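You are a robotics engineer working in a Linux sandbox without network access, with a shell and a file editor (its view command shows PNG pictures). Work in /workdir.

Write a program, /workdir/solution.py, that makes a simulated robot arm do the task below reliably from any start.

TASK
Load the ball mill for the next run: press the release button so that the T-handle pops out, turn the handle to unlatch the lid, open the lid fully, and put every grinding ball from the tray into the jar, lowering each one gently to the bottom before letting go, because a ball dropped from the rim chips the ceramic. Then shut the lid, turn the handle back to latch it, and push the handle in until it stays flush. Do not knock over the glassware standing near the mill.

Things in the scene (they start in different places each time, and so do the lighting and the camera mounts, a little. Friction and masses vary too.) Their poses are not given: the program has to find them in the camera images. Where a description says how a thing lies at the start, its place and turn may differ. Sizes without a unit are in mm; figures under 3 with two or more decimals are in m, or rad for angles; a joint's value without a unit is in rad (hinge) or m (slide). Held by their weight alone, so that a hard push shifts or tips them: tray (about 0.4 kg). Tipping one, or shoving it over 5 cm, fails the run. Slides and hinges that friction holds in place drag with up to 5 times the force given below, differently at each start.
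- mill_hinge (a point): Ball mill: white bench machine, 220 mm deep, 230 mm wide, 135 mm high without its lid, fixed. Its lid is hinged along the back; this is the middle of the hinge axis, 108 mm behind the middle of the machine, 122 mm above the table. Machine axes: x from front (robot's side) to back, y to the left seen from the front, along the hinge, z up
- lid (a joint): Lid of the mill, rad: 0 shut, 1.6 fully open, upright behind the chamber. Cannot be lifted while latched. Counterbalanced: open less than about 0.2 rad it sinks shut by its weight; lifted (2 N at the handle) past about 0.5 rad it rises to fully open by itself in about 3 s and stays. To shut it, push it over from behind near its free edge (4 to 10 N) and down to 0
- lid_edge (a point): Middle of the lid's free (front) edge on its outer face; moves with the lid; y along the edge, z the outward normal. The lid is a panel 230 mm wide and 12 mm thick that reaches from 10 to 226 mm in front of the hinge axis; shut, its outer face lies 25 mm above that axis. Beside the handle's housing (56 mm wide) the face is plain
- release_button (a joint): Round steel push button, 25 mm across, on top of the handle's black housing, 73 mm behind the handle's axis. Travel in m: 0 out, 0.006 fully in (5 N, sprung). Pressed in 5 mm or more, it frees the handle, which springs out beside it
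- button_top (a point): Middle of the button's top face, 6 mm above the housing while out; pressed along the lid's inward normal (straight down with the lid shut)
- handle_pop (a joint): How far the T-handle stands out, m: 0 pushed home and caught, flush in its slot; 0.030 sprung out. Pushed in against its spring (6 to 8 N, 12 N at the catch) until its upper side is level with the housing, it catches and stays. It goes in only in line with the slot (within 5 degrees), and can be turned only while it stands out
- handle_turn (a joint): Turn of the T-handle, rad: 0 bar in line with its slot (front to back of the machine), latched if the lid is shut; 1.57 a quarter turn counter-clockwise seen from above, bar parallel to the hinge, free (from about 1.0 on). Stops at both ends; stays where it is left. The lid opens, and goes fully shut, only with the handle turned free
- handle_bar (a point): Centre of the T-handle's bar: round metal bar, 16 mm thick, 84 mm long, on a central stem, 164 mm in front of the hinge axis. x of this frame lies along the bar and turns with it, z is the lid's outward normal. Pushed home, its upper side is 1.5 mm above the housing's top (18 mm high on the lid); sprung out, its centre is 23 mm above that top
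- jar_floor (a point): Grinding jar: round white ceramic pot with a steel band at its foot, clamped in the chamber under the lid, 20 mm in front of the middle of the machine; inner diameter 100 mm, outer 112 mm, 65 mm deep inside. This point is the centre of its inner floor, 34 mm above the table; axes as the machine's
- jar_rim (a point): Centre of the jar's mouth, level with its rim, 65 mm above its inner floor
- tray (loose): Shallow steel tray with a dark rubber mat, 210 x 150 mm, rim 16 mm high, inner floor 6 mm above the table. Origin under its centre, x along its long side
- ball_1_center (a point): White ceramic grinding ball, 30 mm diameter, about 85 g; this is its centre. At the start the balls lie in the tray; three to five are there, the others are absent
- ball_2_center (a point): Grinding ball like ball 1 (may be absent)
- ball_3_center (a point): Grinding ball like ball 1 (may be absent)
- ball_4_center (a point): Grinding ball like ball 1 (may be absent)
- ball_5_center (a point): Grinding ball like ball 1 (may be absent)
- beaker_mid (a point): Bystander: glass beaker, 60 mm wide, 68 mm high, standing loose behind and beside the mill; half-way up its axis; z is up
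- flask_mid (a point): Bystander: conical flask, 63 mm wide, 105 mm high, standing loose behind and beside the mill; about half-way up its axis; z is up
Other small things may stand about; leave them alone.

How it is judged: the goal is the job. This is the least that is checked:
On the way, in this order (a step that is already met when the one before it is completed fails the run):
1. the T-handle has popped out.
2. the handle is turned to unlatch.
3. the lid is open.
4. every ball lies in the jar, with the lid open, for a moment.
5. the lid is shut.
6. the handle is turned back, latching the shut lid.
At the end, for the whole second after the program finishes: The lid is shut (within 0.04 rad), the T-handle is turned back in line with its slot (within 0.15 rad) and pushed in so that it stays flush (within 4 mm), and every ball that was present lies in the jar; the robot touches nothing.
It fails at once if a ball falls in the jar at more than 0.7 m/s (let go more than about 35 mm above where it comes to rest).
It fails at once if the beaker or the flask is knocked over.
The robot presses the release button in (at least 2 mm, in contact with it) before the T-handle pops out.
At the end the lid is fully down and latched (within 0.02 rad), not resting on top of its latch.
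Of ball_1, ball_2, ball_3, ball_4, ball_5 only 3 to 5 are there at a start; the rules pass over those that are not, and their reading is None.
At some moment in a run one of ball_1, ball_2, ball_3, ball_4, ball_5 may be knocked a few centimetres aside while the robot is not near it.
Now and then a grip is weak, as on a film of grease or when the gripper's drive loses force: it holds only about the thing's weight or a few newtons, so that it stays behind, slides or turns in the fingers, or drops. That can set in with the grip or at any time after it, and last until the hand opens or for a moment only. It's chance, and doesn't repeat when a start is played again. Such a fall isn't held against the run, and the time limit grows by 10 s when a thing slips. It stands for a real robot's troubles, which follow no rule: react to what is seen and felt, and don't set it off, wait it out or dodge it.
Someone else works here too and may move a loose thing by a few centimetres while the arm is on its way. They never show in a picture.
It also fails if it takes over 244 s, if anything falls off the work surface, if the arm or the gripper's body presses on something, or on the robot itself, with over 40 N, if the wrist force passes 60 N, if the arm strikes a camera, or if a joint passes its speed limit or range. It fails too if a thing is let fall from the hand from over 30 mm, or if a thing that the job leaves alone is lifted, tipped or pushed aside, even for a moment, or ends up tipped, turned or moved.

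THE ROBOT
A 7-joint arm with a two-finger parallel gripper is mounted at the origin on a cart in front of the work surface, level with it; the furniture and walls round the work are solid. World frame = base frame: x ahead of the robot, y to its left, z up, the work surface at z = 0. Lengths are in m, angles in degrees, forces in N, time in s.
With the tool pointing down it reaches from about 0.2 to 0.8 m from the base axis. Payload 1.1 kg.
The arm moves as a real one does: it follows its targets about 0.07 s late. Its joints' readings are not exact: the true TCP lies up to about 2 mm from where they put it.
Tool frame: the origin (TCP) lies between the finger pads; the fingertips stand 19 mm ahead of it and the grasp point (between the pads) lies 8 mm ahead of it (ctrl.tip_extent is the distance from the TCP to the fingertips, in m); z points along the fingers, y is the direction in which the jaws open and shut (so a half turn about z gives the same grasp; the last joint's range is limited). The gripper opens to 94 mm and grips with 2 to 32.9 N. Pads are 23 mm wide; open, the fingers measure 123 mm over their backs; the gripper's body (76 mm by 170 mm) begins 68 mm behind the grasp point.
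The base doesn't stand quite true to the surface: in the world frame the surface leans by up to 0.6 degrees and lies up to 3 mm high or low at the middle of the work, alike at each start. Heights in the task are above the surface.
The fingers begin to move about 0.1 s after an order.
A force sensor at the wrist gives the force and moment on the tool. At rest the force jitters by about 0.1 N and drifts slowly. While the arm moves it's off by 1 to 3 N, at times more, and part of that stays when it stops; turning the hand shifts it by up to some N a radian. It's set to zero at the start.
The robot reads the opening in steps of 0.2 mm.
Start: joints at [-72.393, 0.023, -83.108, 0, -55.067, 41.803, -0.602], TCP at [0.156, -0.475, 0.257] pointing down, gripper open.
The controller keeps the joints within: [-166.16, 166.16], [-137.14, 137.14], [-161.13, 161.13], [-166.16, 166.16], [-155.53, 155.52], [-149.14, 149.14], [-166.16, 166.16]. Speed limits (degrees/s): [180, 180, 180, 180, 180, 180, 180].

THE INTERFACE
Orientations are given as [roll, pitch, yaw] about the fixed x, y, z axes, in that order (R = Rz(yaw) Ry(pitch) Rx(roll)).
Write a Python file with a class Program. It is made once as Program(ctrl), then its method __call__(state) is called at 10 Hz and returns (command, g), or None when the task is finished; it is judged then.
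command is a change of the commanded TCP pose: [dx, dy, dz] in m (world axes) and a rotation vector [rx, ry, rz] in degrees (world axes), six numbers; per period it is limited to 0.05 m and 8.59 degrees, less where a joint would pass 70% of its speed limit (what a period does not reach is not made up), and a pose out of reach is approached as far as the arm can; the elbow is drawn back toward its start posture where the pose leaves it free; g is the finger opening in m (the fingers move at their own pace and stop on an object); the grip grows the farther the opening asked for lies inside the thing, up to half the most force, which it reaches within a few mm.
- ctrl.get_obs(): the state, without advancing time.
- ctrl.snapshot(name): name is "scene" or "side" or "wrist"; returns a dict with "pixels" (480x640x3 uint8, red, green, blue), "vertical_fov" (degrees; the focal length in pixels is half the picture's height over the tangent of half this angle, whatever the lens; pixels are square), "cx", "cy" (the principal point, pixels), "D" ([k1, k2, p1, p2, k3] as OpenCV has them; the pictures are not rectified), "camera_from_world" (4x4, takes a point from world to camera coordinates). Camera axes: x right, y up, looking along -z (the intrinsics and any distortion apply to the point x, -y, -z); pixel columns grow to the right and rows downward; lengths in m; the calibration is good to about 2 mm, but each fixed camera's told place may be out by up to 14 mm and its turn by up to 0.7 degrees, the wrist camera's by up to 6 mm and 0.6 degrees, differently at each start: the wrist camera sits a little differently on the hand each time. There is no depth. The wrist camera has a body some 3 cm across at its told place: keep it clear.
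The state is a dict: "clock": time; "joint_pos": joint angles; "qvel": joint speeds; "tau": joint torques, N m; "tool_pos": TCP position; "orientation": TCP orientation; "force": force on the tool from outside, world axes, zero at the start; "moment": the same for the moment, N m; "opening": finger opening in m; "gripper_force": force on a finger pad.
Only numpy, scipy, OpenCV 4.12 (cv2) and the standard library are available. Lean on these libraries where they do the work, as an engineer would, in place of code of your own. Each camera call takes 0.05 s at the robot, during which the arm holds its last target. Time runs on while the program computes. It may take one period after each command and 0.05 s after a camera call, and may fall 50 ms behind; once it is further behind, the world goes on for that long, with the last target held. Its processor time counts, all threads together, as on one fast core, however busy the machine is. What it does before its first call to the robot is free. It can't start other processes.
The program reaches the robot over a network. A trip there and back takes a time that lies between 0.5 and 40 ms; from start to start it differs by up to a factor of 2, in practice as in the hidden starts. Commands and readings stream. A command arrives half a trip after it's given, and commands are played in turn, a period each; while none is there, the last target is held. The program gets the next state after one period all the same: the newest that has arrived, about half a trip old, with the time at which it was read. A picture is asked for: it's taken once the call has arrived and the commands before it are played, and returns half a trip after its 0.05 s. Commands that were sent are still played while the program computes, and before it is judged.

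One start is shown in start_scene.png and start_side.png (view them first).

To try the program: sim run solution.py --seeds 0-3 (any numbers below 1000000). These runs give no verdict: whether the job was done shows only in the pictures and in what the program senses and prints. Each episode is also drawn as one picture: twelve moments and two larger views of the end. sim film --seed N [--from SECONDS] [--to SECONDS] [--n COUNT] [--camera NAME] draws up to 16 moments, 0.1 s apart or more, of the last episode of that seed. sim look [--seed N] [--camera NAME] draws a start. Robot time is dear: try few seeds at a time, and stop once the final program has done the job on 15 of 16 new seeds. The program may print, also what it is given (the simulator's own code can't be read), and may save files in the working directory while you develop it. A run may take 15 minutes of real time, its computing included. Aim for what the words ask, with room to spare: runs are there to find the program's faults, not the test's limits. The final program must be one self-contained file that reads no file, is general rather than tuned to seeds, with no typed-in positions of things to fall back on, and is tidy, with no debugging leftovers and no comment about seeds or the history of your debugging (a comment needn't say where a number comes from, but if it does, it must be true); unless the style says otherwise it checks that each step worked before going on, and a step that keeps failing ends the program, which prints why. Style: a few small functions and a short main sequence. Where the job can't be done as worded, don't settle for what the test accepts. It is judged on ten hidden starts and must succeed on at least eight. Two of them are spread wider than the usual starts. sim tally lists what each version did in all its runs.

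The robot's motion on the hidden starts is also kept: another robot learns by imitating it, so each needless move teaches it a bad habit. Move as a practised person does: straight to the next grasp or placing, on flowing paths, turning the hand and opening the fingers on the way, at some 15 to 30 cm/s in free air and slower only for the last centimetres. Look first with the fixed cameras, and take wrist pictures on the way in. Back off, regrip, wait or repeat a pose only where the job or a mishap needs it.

```bash
cd /workdir; ls -la; sim --help; nproc; python3 -V
```

View /workdir/start_scene.png

View /workdir/start_side.png

```text
total 860
drwxr-xr-x  3 agent agent   4096 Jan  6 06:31 .
drwxr-xr-x 23 root  root    4096 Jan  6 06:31 ..
drwxr-xr-x  2 agent agent   4096 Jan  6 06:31 pics
-rw-r--r--  1 agent agent 434536 Jan  1  1970 start_scene.png
-rw-r--r--  1 agent agent 428213 Jan  1  1970 start_side.png
usage: sim [-h] {run,look,film,tally} ...

positional arguments:
  {run,look,film,tally}

options:
  -h, --help            show this help message and exit
4
Python 3.13.15
```

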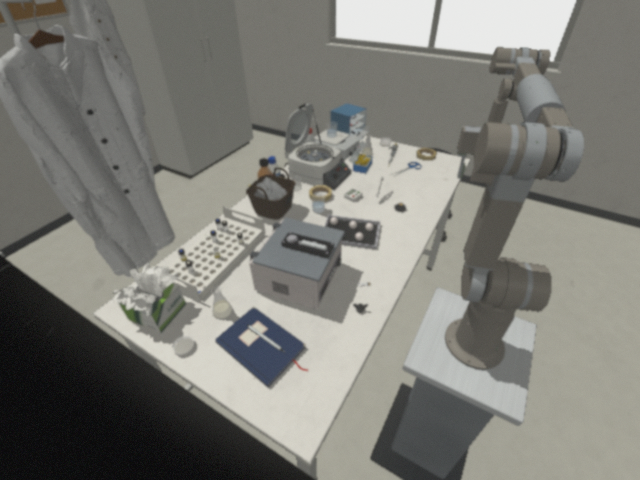

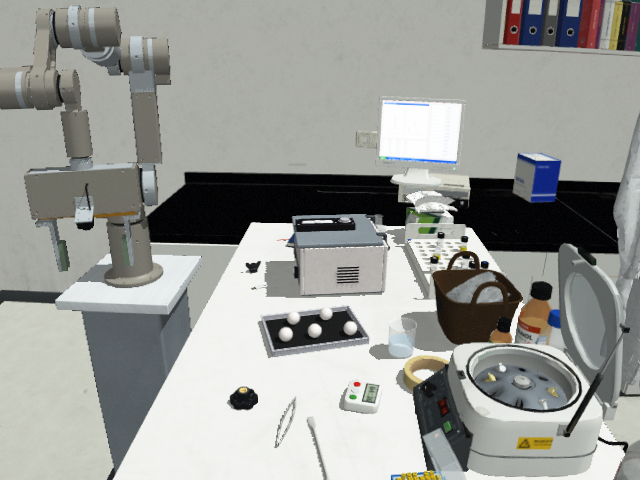

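```bash
cd /workdir; for c in run look film tally; do sim $c --help; done; ls pics; python3 -c "import numpy,scipy,cv2;print(numpy.__version__,scipy.__version__,cv2.__version__)"; pip list 2>/dev/null; sim tally
```

```text
usage: sim run [-h] [--seeds SEEDS] [--film] program

positional arguments:
  program

options:
  -h, --help     show this help message and exit
  --seeds SEEDS
  --film
usage: sim look [-h] [--seed SEED] [--camera CAMERA]

options:
  -h, --help       show this help message and exit
  --seed SEED
  --camera CAMERA
usage: sim film [-h] [--seed SEED] [--from START] [--to STOP] [--n N]
                [--camera CAMERA]

options:
  -h, --help       show this help message and exit
  --seed SEED
  --from START
  --to STOP
  --n N
  --camera CAMERA
usage: sim tally [-h] [program]

positional arguments:
  program

options:
  -h, --help  show this help message and exit
2.3.5 1.16.1 4.12.0
no runs yet
```

```bash
cd /workdir; mkdir -p data dev; cat > dev/snap.py <<'E'
import pickle,time,os,numpy as np
class Program:
    def __init__(s,ctrl): s.c=ctrl
    def __call__(s,st):
        d={n:s.c.snapshot(n) for n in ("scene","side","wrist")}
        d['st']=st
        tag="%.5f"%abs(d['scene']['camera_from_world'][0][3])
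        pickle.dump(d,open(f"/workdir/data/start_{tag}.pkl","wb"))
        print("TAG",tag)
        np.set_printoptions(precision=4,suppress=True)
        print(st, s.c.tip_extent,[a for a in dir(s.c) if a[0]!='_'])
        for n in ("scene","side","wrist"):
            print(n,{k:v for k,v in d[n].items() if k!='pixels'}); print(np.linalg.inv(d[n]['camera_from_world']))
        return None
E
time sim run dev/snap.py --seeds 0-1; ls data pics
```

```text
seed 0: ran (1.46 s)
  peaks (forces smoothed over 0.04 s; joint_speed as a share of its limit): {'wrist_N': 0.02, 'joint_speed': 0.0}
  printed:
    TAG 0.42225
    {'clock': 0.0, 'joint_pos': array([-72.3943,   0.0558, -83.1647,   0.005 , -55.0797,  41.8013,
            -0.6003]), 'qvel': array([-0.1385, -0.059 , -0.1065, -0.0223,  0.0463,  0.1767,  0.0236]), 'tau': array([  0.1513, -20.4225,  20.5616,  -0.4008,   1.345 ,  -0.0025,
             0.0078]), 'tool_pos': array([ 0.1561, -0.4746,  0.2567]), 'orientation': array([179.994 ,  -0.1014, 108.2066]), 'force': array([0., 0., 0.]), 'moment': array([-0.0025, -0.0016, -0.0038]), 'gripper_force': 0.0, 'opening': 0.09405} 0.019 ['PlanningError', 'get_obs', 'snapshot', 'tip_extent']
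    scene {'vertical_fov': 70.0164343485551, 'cx': 316.2257180817158, 'cy': 237.86081920404462, 'D': array([-0.026,  0.   ,  0.   ,  0.   ,  0.   ]), 'camera_from_world': array([[-0.862 , -0.5068, -0.0086,  0.4222],
           [ 0.3372, -0.586 ,  0.7368, -0.2735],
           [-0.3785,  0.6323,  0.676 , -0.9503],
           [ 0.    ,  0.    ,  0.    ,  1.    ]])}
    [[-0.862   0.3372 -0.3785  0.0965]
     [-0.5068 -0.586   0.6323  0.6546]
     [-0.0086  0.7368  0.676   0.8476]
     [ 0.      0.      0.      1.    ]]
    side {'vertical_fov': 51.128368034382156, 'cx': 322.78793464706877, 'cy': 238.5169166458279, 'D': array([-0.0925,  0.    ,  0.    ,  0.    ,  0.    ]), 'camera_from_world': array([[ 0.9993,  0.0111, -0.0353, -0.519 ],
           [ 0.0291,  0.3521,  0.9355, -0.122 ],
           [ 0.0228, -0.9359,  0.3516, -1.3827],
           [ 0.    ,  0.    ,  0.    ,  1.    ]])}
    [[ 0.9993  0.0291  0.0228  0.5537]
     [ 0.0111  0.3521 -0.9359 -1.2453]
     [-0.0353  0.9355  0.3516  0.5819]
     [ 0.      0.      0.      1.    ]]
    wrist {'vertical_fov': 66.20060102048589, 'cx': 317.06440272510395, 'cy': 235.84837502650947, 'D': array([0.0171, 0.    , 0.    , 0.    , 0.    ]), 'camera_from_world': array([[-0.9498, -0.3129, -0.0015, -0.0063],
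           [ 0.2995, -0.9078, -0.2937, -0.4398],
           [ 0.0905, -0.2794,  0.9559, -0.5427],
           [ 0.    ,  0.    ,  0.    ,  1.    ]])}
    [[-0.9498  0.2995  0.0905  0.1748]
     [-0.3129 -0.9078 -0.2794 -0.5529]
     [-0.0015 -0.2937  0.9559  0.3896]
     [ 0.      0.      0.      1.    ]]
seed 1: ran (1.46 s)
  peaks (forces smoothed over 0.04 s; joint_speed as a share of its limit): {'wrist_N': 0.02, 'joint_speed': 0.0}
  printed:
    TAG 0.46870
    {'clock': 0.0, 'joint_pos': array([-72.3935,   0.0566, -83.1659,   0.0042, -55.0794,  41.8035,
            -0.6019]), 'qvel': array([-0.1195, -0.0108,  0.1412,  0.09  ,  0.0626,  0.0782,  0.0608]), 'tau': array([  0.1525, -20.4138,  20.5658,  -0.3905,   1.3527,   0.0009,
             0.0077]), 'tool_pos': array([ 0.1561, -0.4746,  0.2567]), 'orientation': array([179.9947,  -0.1053, 108.209 ]), 'force': array([0., 0., 0.]), 'moment': array([ 0.0038, -0.0086,  0.0025]), 'gripper_force': 0.0, 'opening': 0.09405} 0.019 ['PlanningError', 'get_obs', 'snapshot', 'tip_extent']
    scene {'vertical_fov': 70.0164343485551, 'cx': 316.2257180817158, 'cy': 237.86081920404462, 'D': array([-0.026,  0.   ,  0.   ,  0.   ,  0.   ]), 'camera_from_world': array([[-0.8321, -0.5545,  0.0029,  0.4687],
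           [ 0.3761, -0.5606,  0.7377, -0.2865],
           [-0.4075,  0.615 ,  0.6751, -0.9366],
           [ 0.    ,  0.    ,  0.    ,  1.    ]])}
    [[-0.8321  0.3761 -0.4075  0.1161]
     [-0.5545 -0.5606  0.615   0.6753]
     [ 0.0029  0.7377  0.6751  0.8423]
     [ 0.      0.      0.      1.    ]]
    side {'vertical_fov': 51.128368034382156, 'cx': 322.78793464706877, 'cy': 238.5169166458279, 'D': array([-0.0925,  0.    ,  0.    ,  0.    ,  0.    ]), 'camera_from_world': array([[ 0.9994,  0.025 , -0.0221, -0.527 ],
           [ 0.0107,  0.3871,  0.922 , -0.0844],
           [ 0.0316, -0.9217,  0.3866, -1.3962],
           [ 0.    ,  0.    ,  0.    ,  1.    ]])}
    [[ 0.9994  0.0107  0.0316  0.5717]
     [ 0.025   0.3871 -0.9217 -1.241 ]
     [-0.0221  0.922   0.3866  0.6059]
     [ 0.      0.      0.      1.    ]]
    wrist {'vertical_fov': 66.20060102048589, 'cx': 317.06440272510395, 'cy': 235.84837502650947, 'D': array([0.0171, 0.    , 0.    , 0.    , 0.    ]), 'camera_from_world': array([[-0.9498, -0.3129, -0.0015, -0.0063],
           [ 0.2995, -0.9078, -0.2937, -0.4398],
           [ 0.0905, -0.2794,  0.9559, -0.5427],
           [ 0.    ,  0.    ,  0.    ,  1.    ]])}
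    [[-0.9498  0.2995  0.0905  0.1748]
     [-0.3129 -0.9078 -0.2794 -0.5529]
     [-0.0015 -0.2937  0.9559  0.3896]
     [ 0.      0.      0.      1.    ]]
2 run
data:
start_0.42225.pkl
start_0.46870.pkl

pics:

real	0m8.892s
user	0m0.035s
sys	0m0.012s
```

```bash
cd /workdir; sim run dev/snap.py --seeds 2-15 | grep TAG | awk '{print NR+1,$2}' > data/tags.txt; printf "0 0.42225\n1 0.46870\n" >> data/tags.txt; while read s t; do mv data/start_$t.pkl data/s$s.pkl; done < data/tags.txt; cat > dev/m.py <<'E'
import pickle,cv2,numpy as np
for cam,box in (('scene',(160,130,480,370)),('side',(160,160,560,460))):
    T=[]
    for s in range(16):
        d=pickle.load(open(f'data/s{s}.pkl','rb'))
        im=d[cam]['pixels'][box[1]:box[3],box[0]:box[2],::-1]
        im=cv2.resize(im,(480,360),interpolation=cv2.INTER_CUBIC)
        cv2.putText(im,str(s),(5,20),0,.7,(0,0,255),2)
        T.append(im)
    cv2.imwrite(f'pics/m_{cam}.png',np.vstack([np.hstack(T[i*4:i*4+4]) for i in range(4)]))
d=pickle.load(open(f'data/s0.pkl','rb'))
cv2.imwrite('pics/w.png',d['wrist']['pixels'][...,::-1])
E
python3 dev/m.py
```

View /workdir/pics/m_scene.png

View /workdir/pics/m_side.png

View /workdir/pics/w.png

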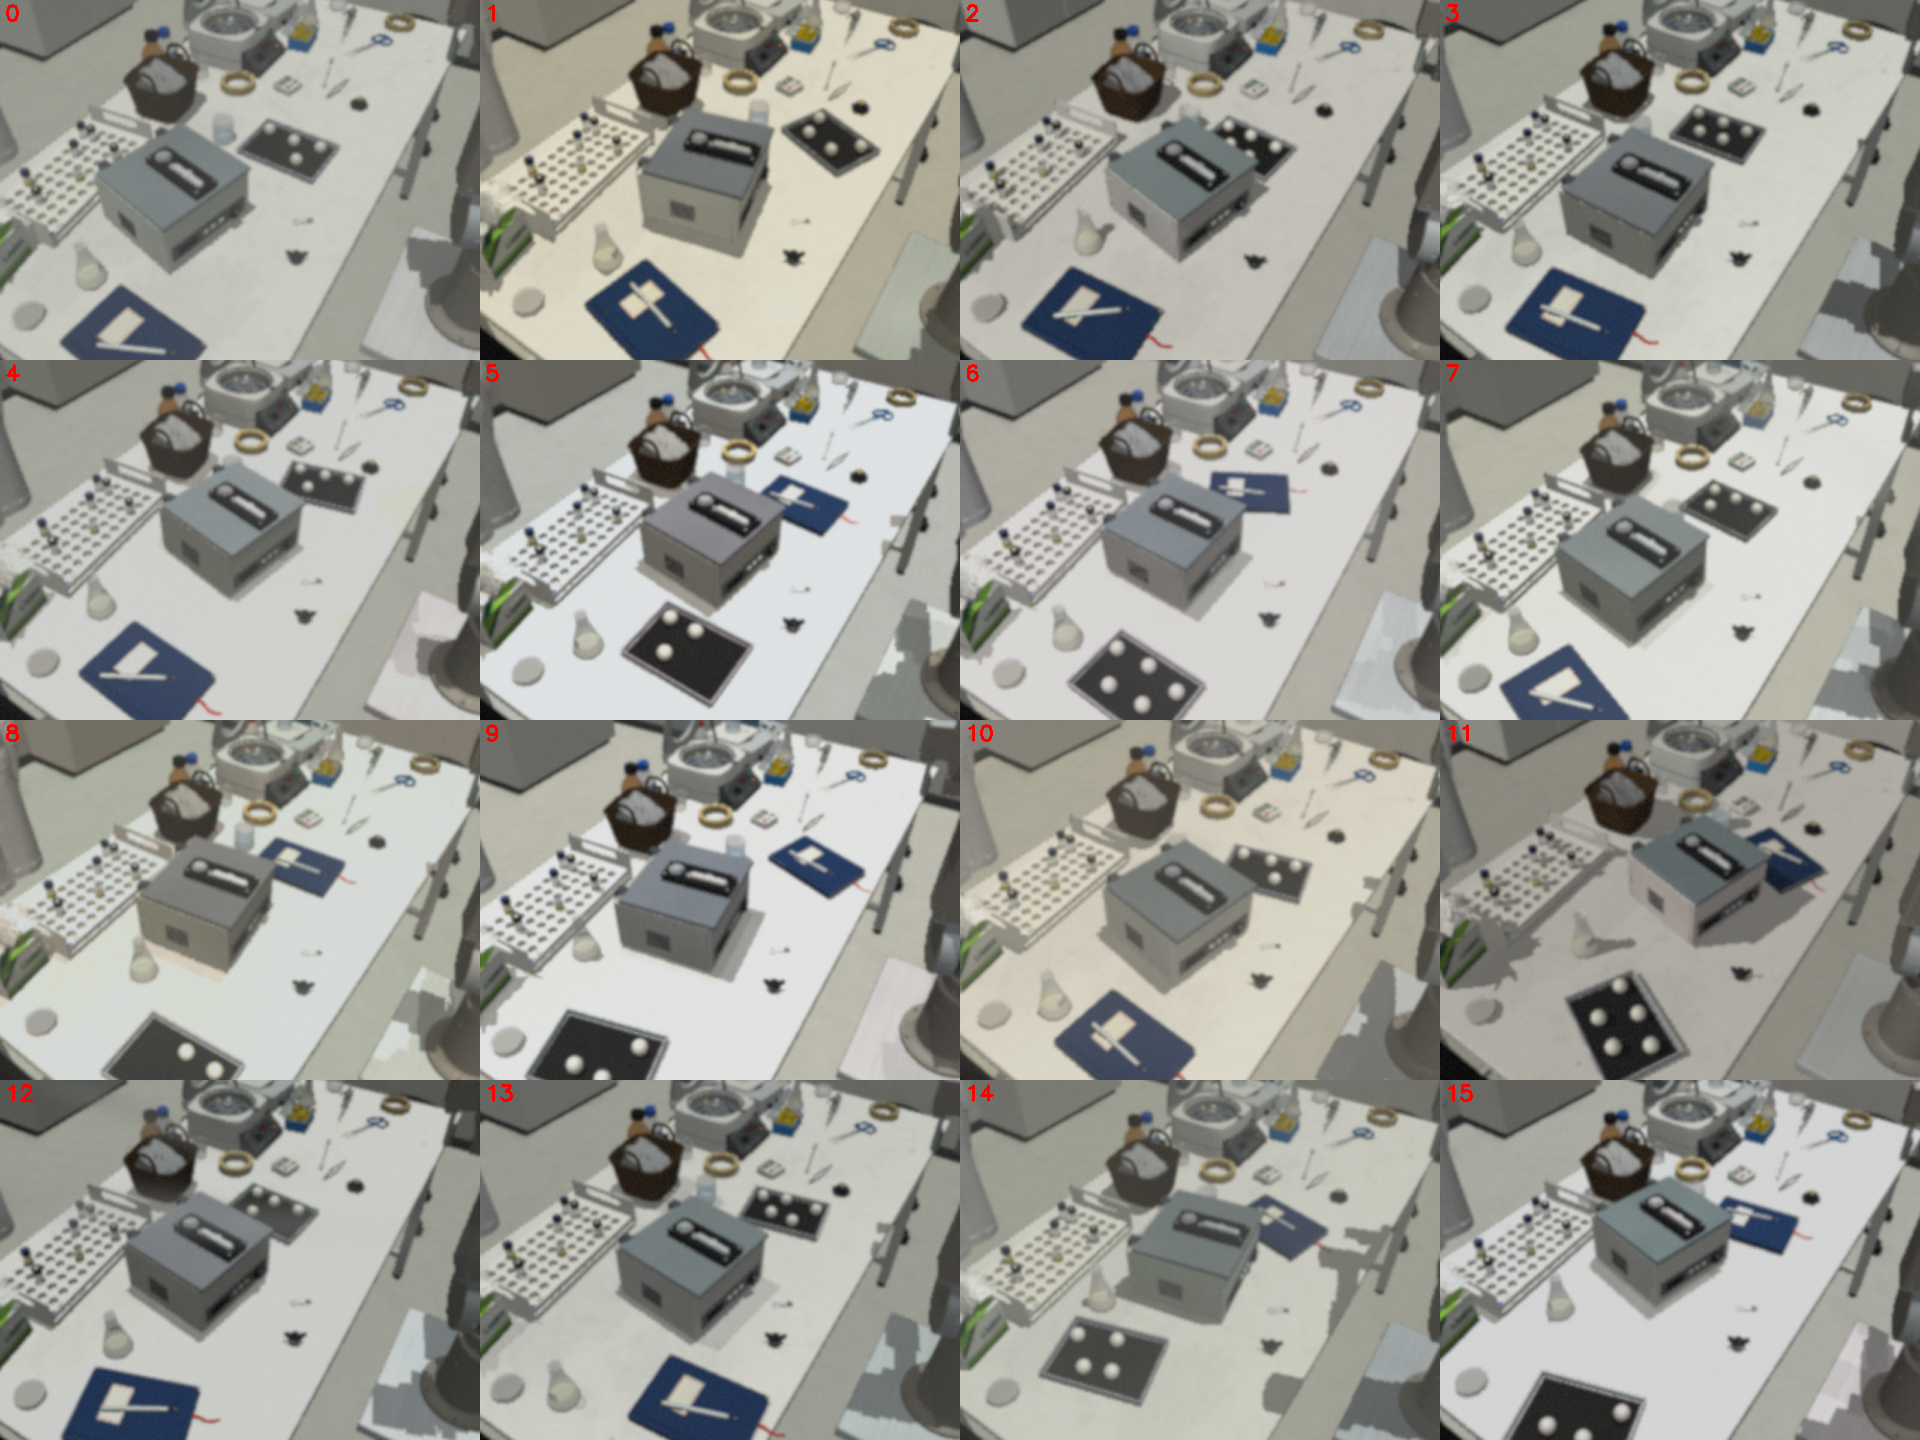

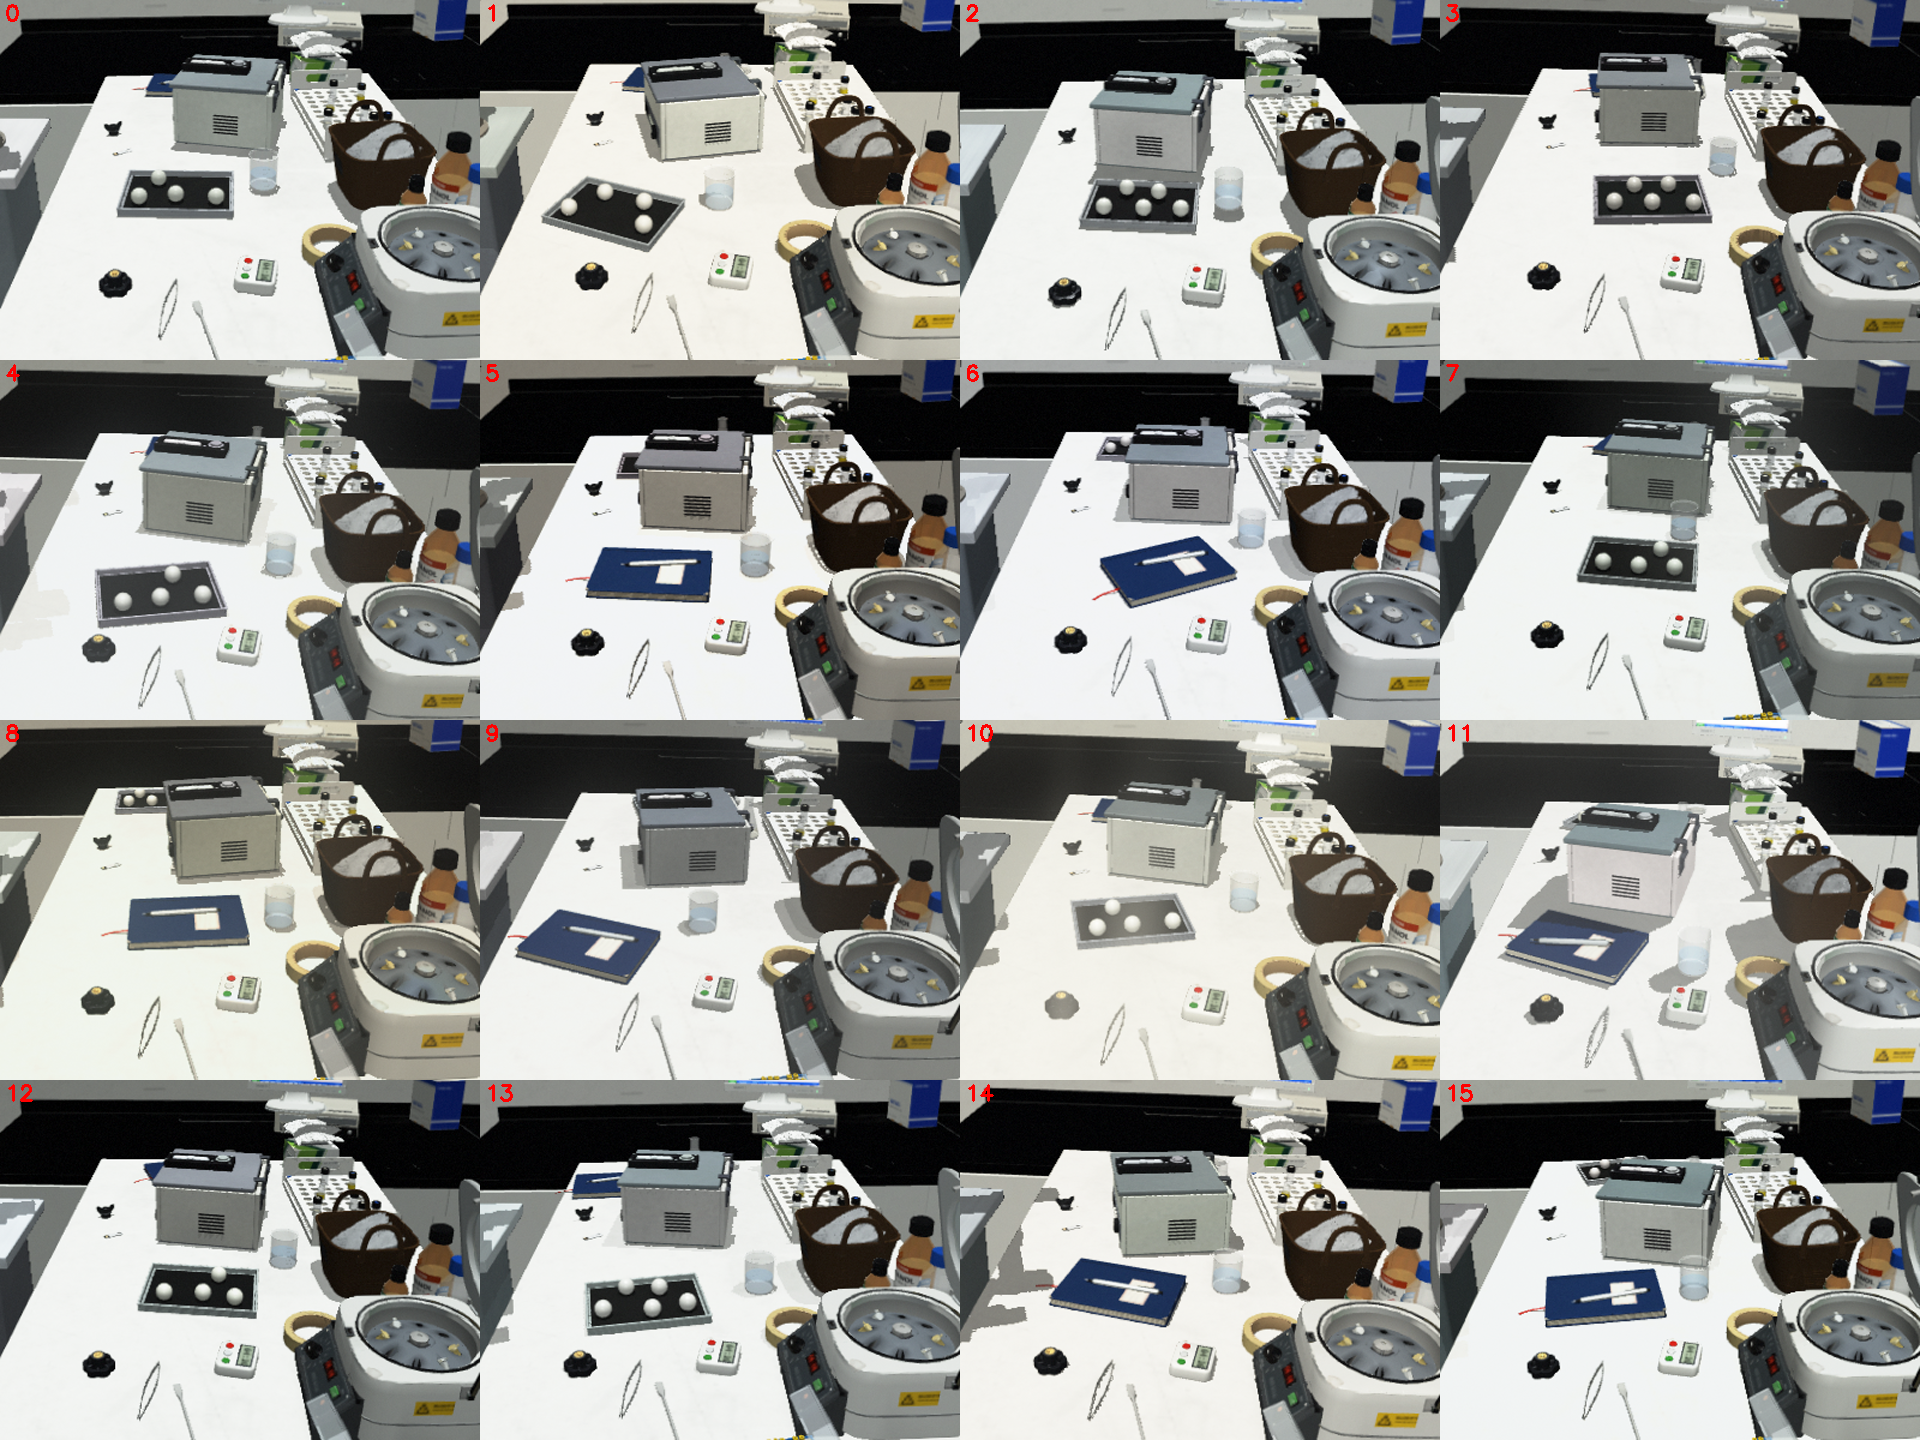

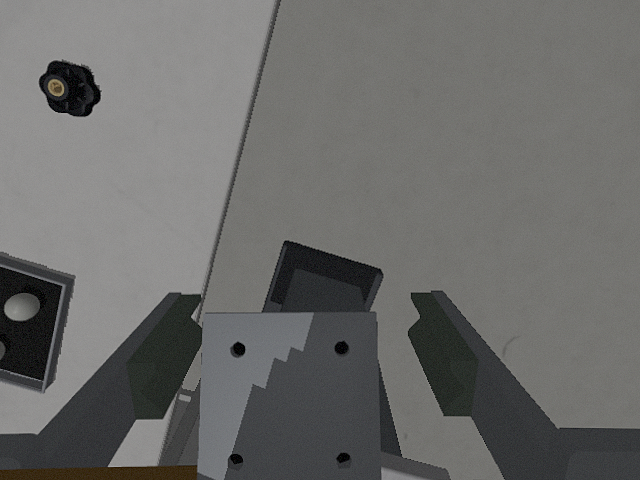

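```bash
cd /workdir; cat > dev/m.py <<'E'
import pickle,cv2,numpy as np
T=[]
for s in range(12):
    d=pickle.load(open(f'data/s{s}.pkl','rb'))
    im=d['wrist']['pixels'][200:,:,::-1].copy()
    cv2.putText(im,str(s),(5,20),0,.7,(0,0,255),2)
    T.append(im)
cv2.imwrite(f'pics/m_w.png',np.vstack([np.hstack(T[i*3:i*3+3]) for i in range(4)]))
d=pickle.load(open(f'data/s0.pkl','rb'))
cv2.imwrite('pics/g.png',cv2.resize(d['side']['pixels'][0:300,0:220,::-1],None,fx=4,fy=4,interpolation=cv2.INTER_CUBIC))
from scipy.spatial.transform import Rotation as R
st=d['st'];Tt=np.eye(4);Tt[:3,:3]=R.from_euler('xyz',st['orientation'],degrees=True).as_matrix();Tt[:3,3]=st['tool_pos']
np.set_printoptions(precision=4,suppress=True)
print(np.linalg.inv(Tt)@np.linalg.inv(d['wrist']['camera_from_world']))
E
python3 dev/m.py
```

View /workdir/pics/m_w.png

View /workdir/pics/g.png

```text
[[-0.0004 -0.9564 -0.292  -0.08  ]
 [-1.      0.0008 -0.0012 -0.0067]
 [ 0.0014  0.292  -0.9564 -0.133 ]
 [ 0.      0.      0.      1.    ]]
```

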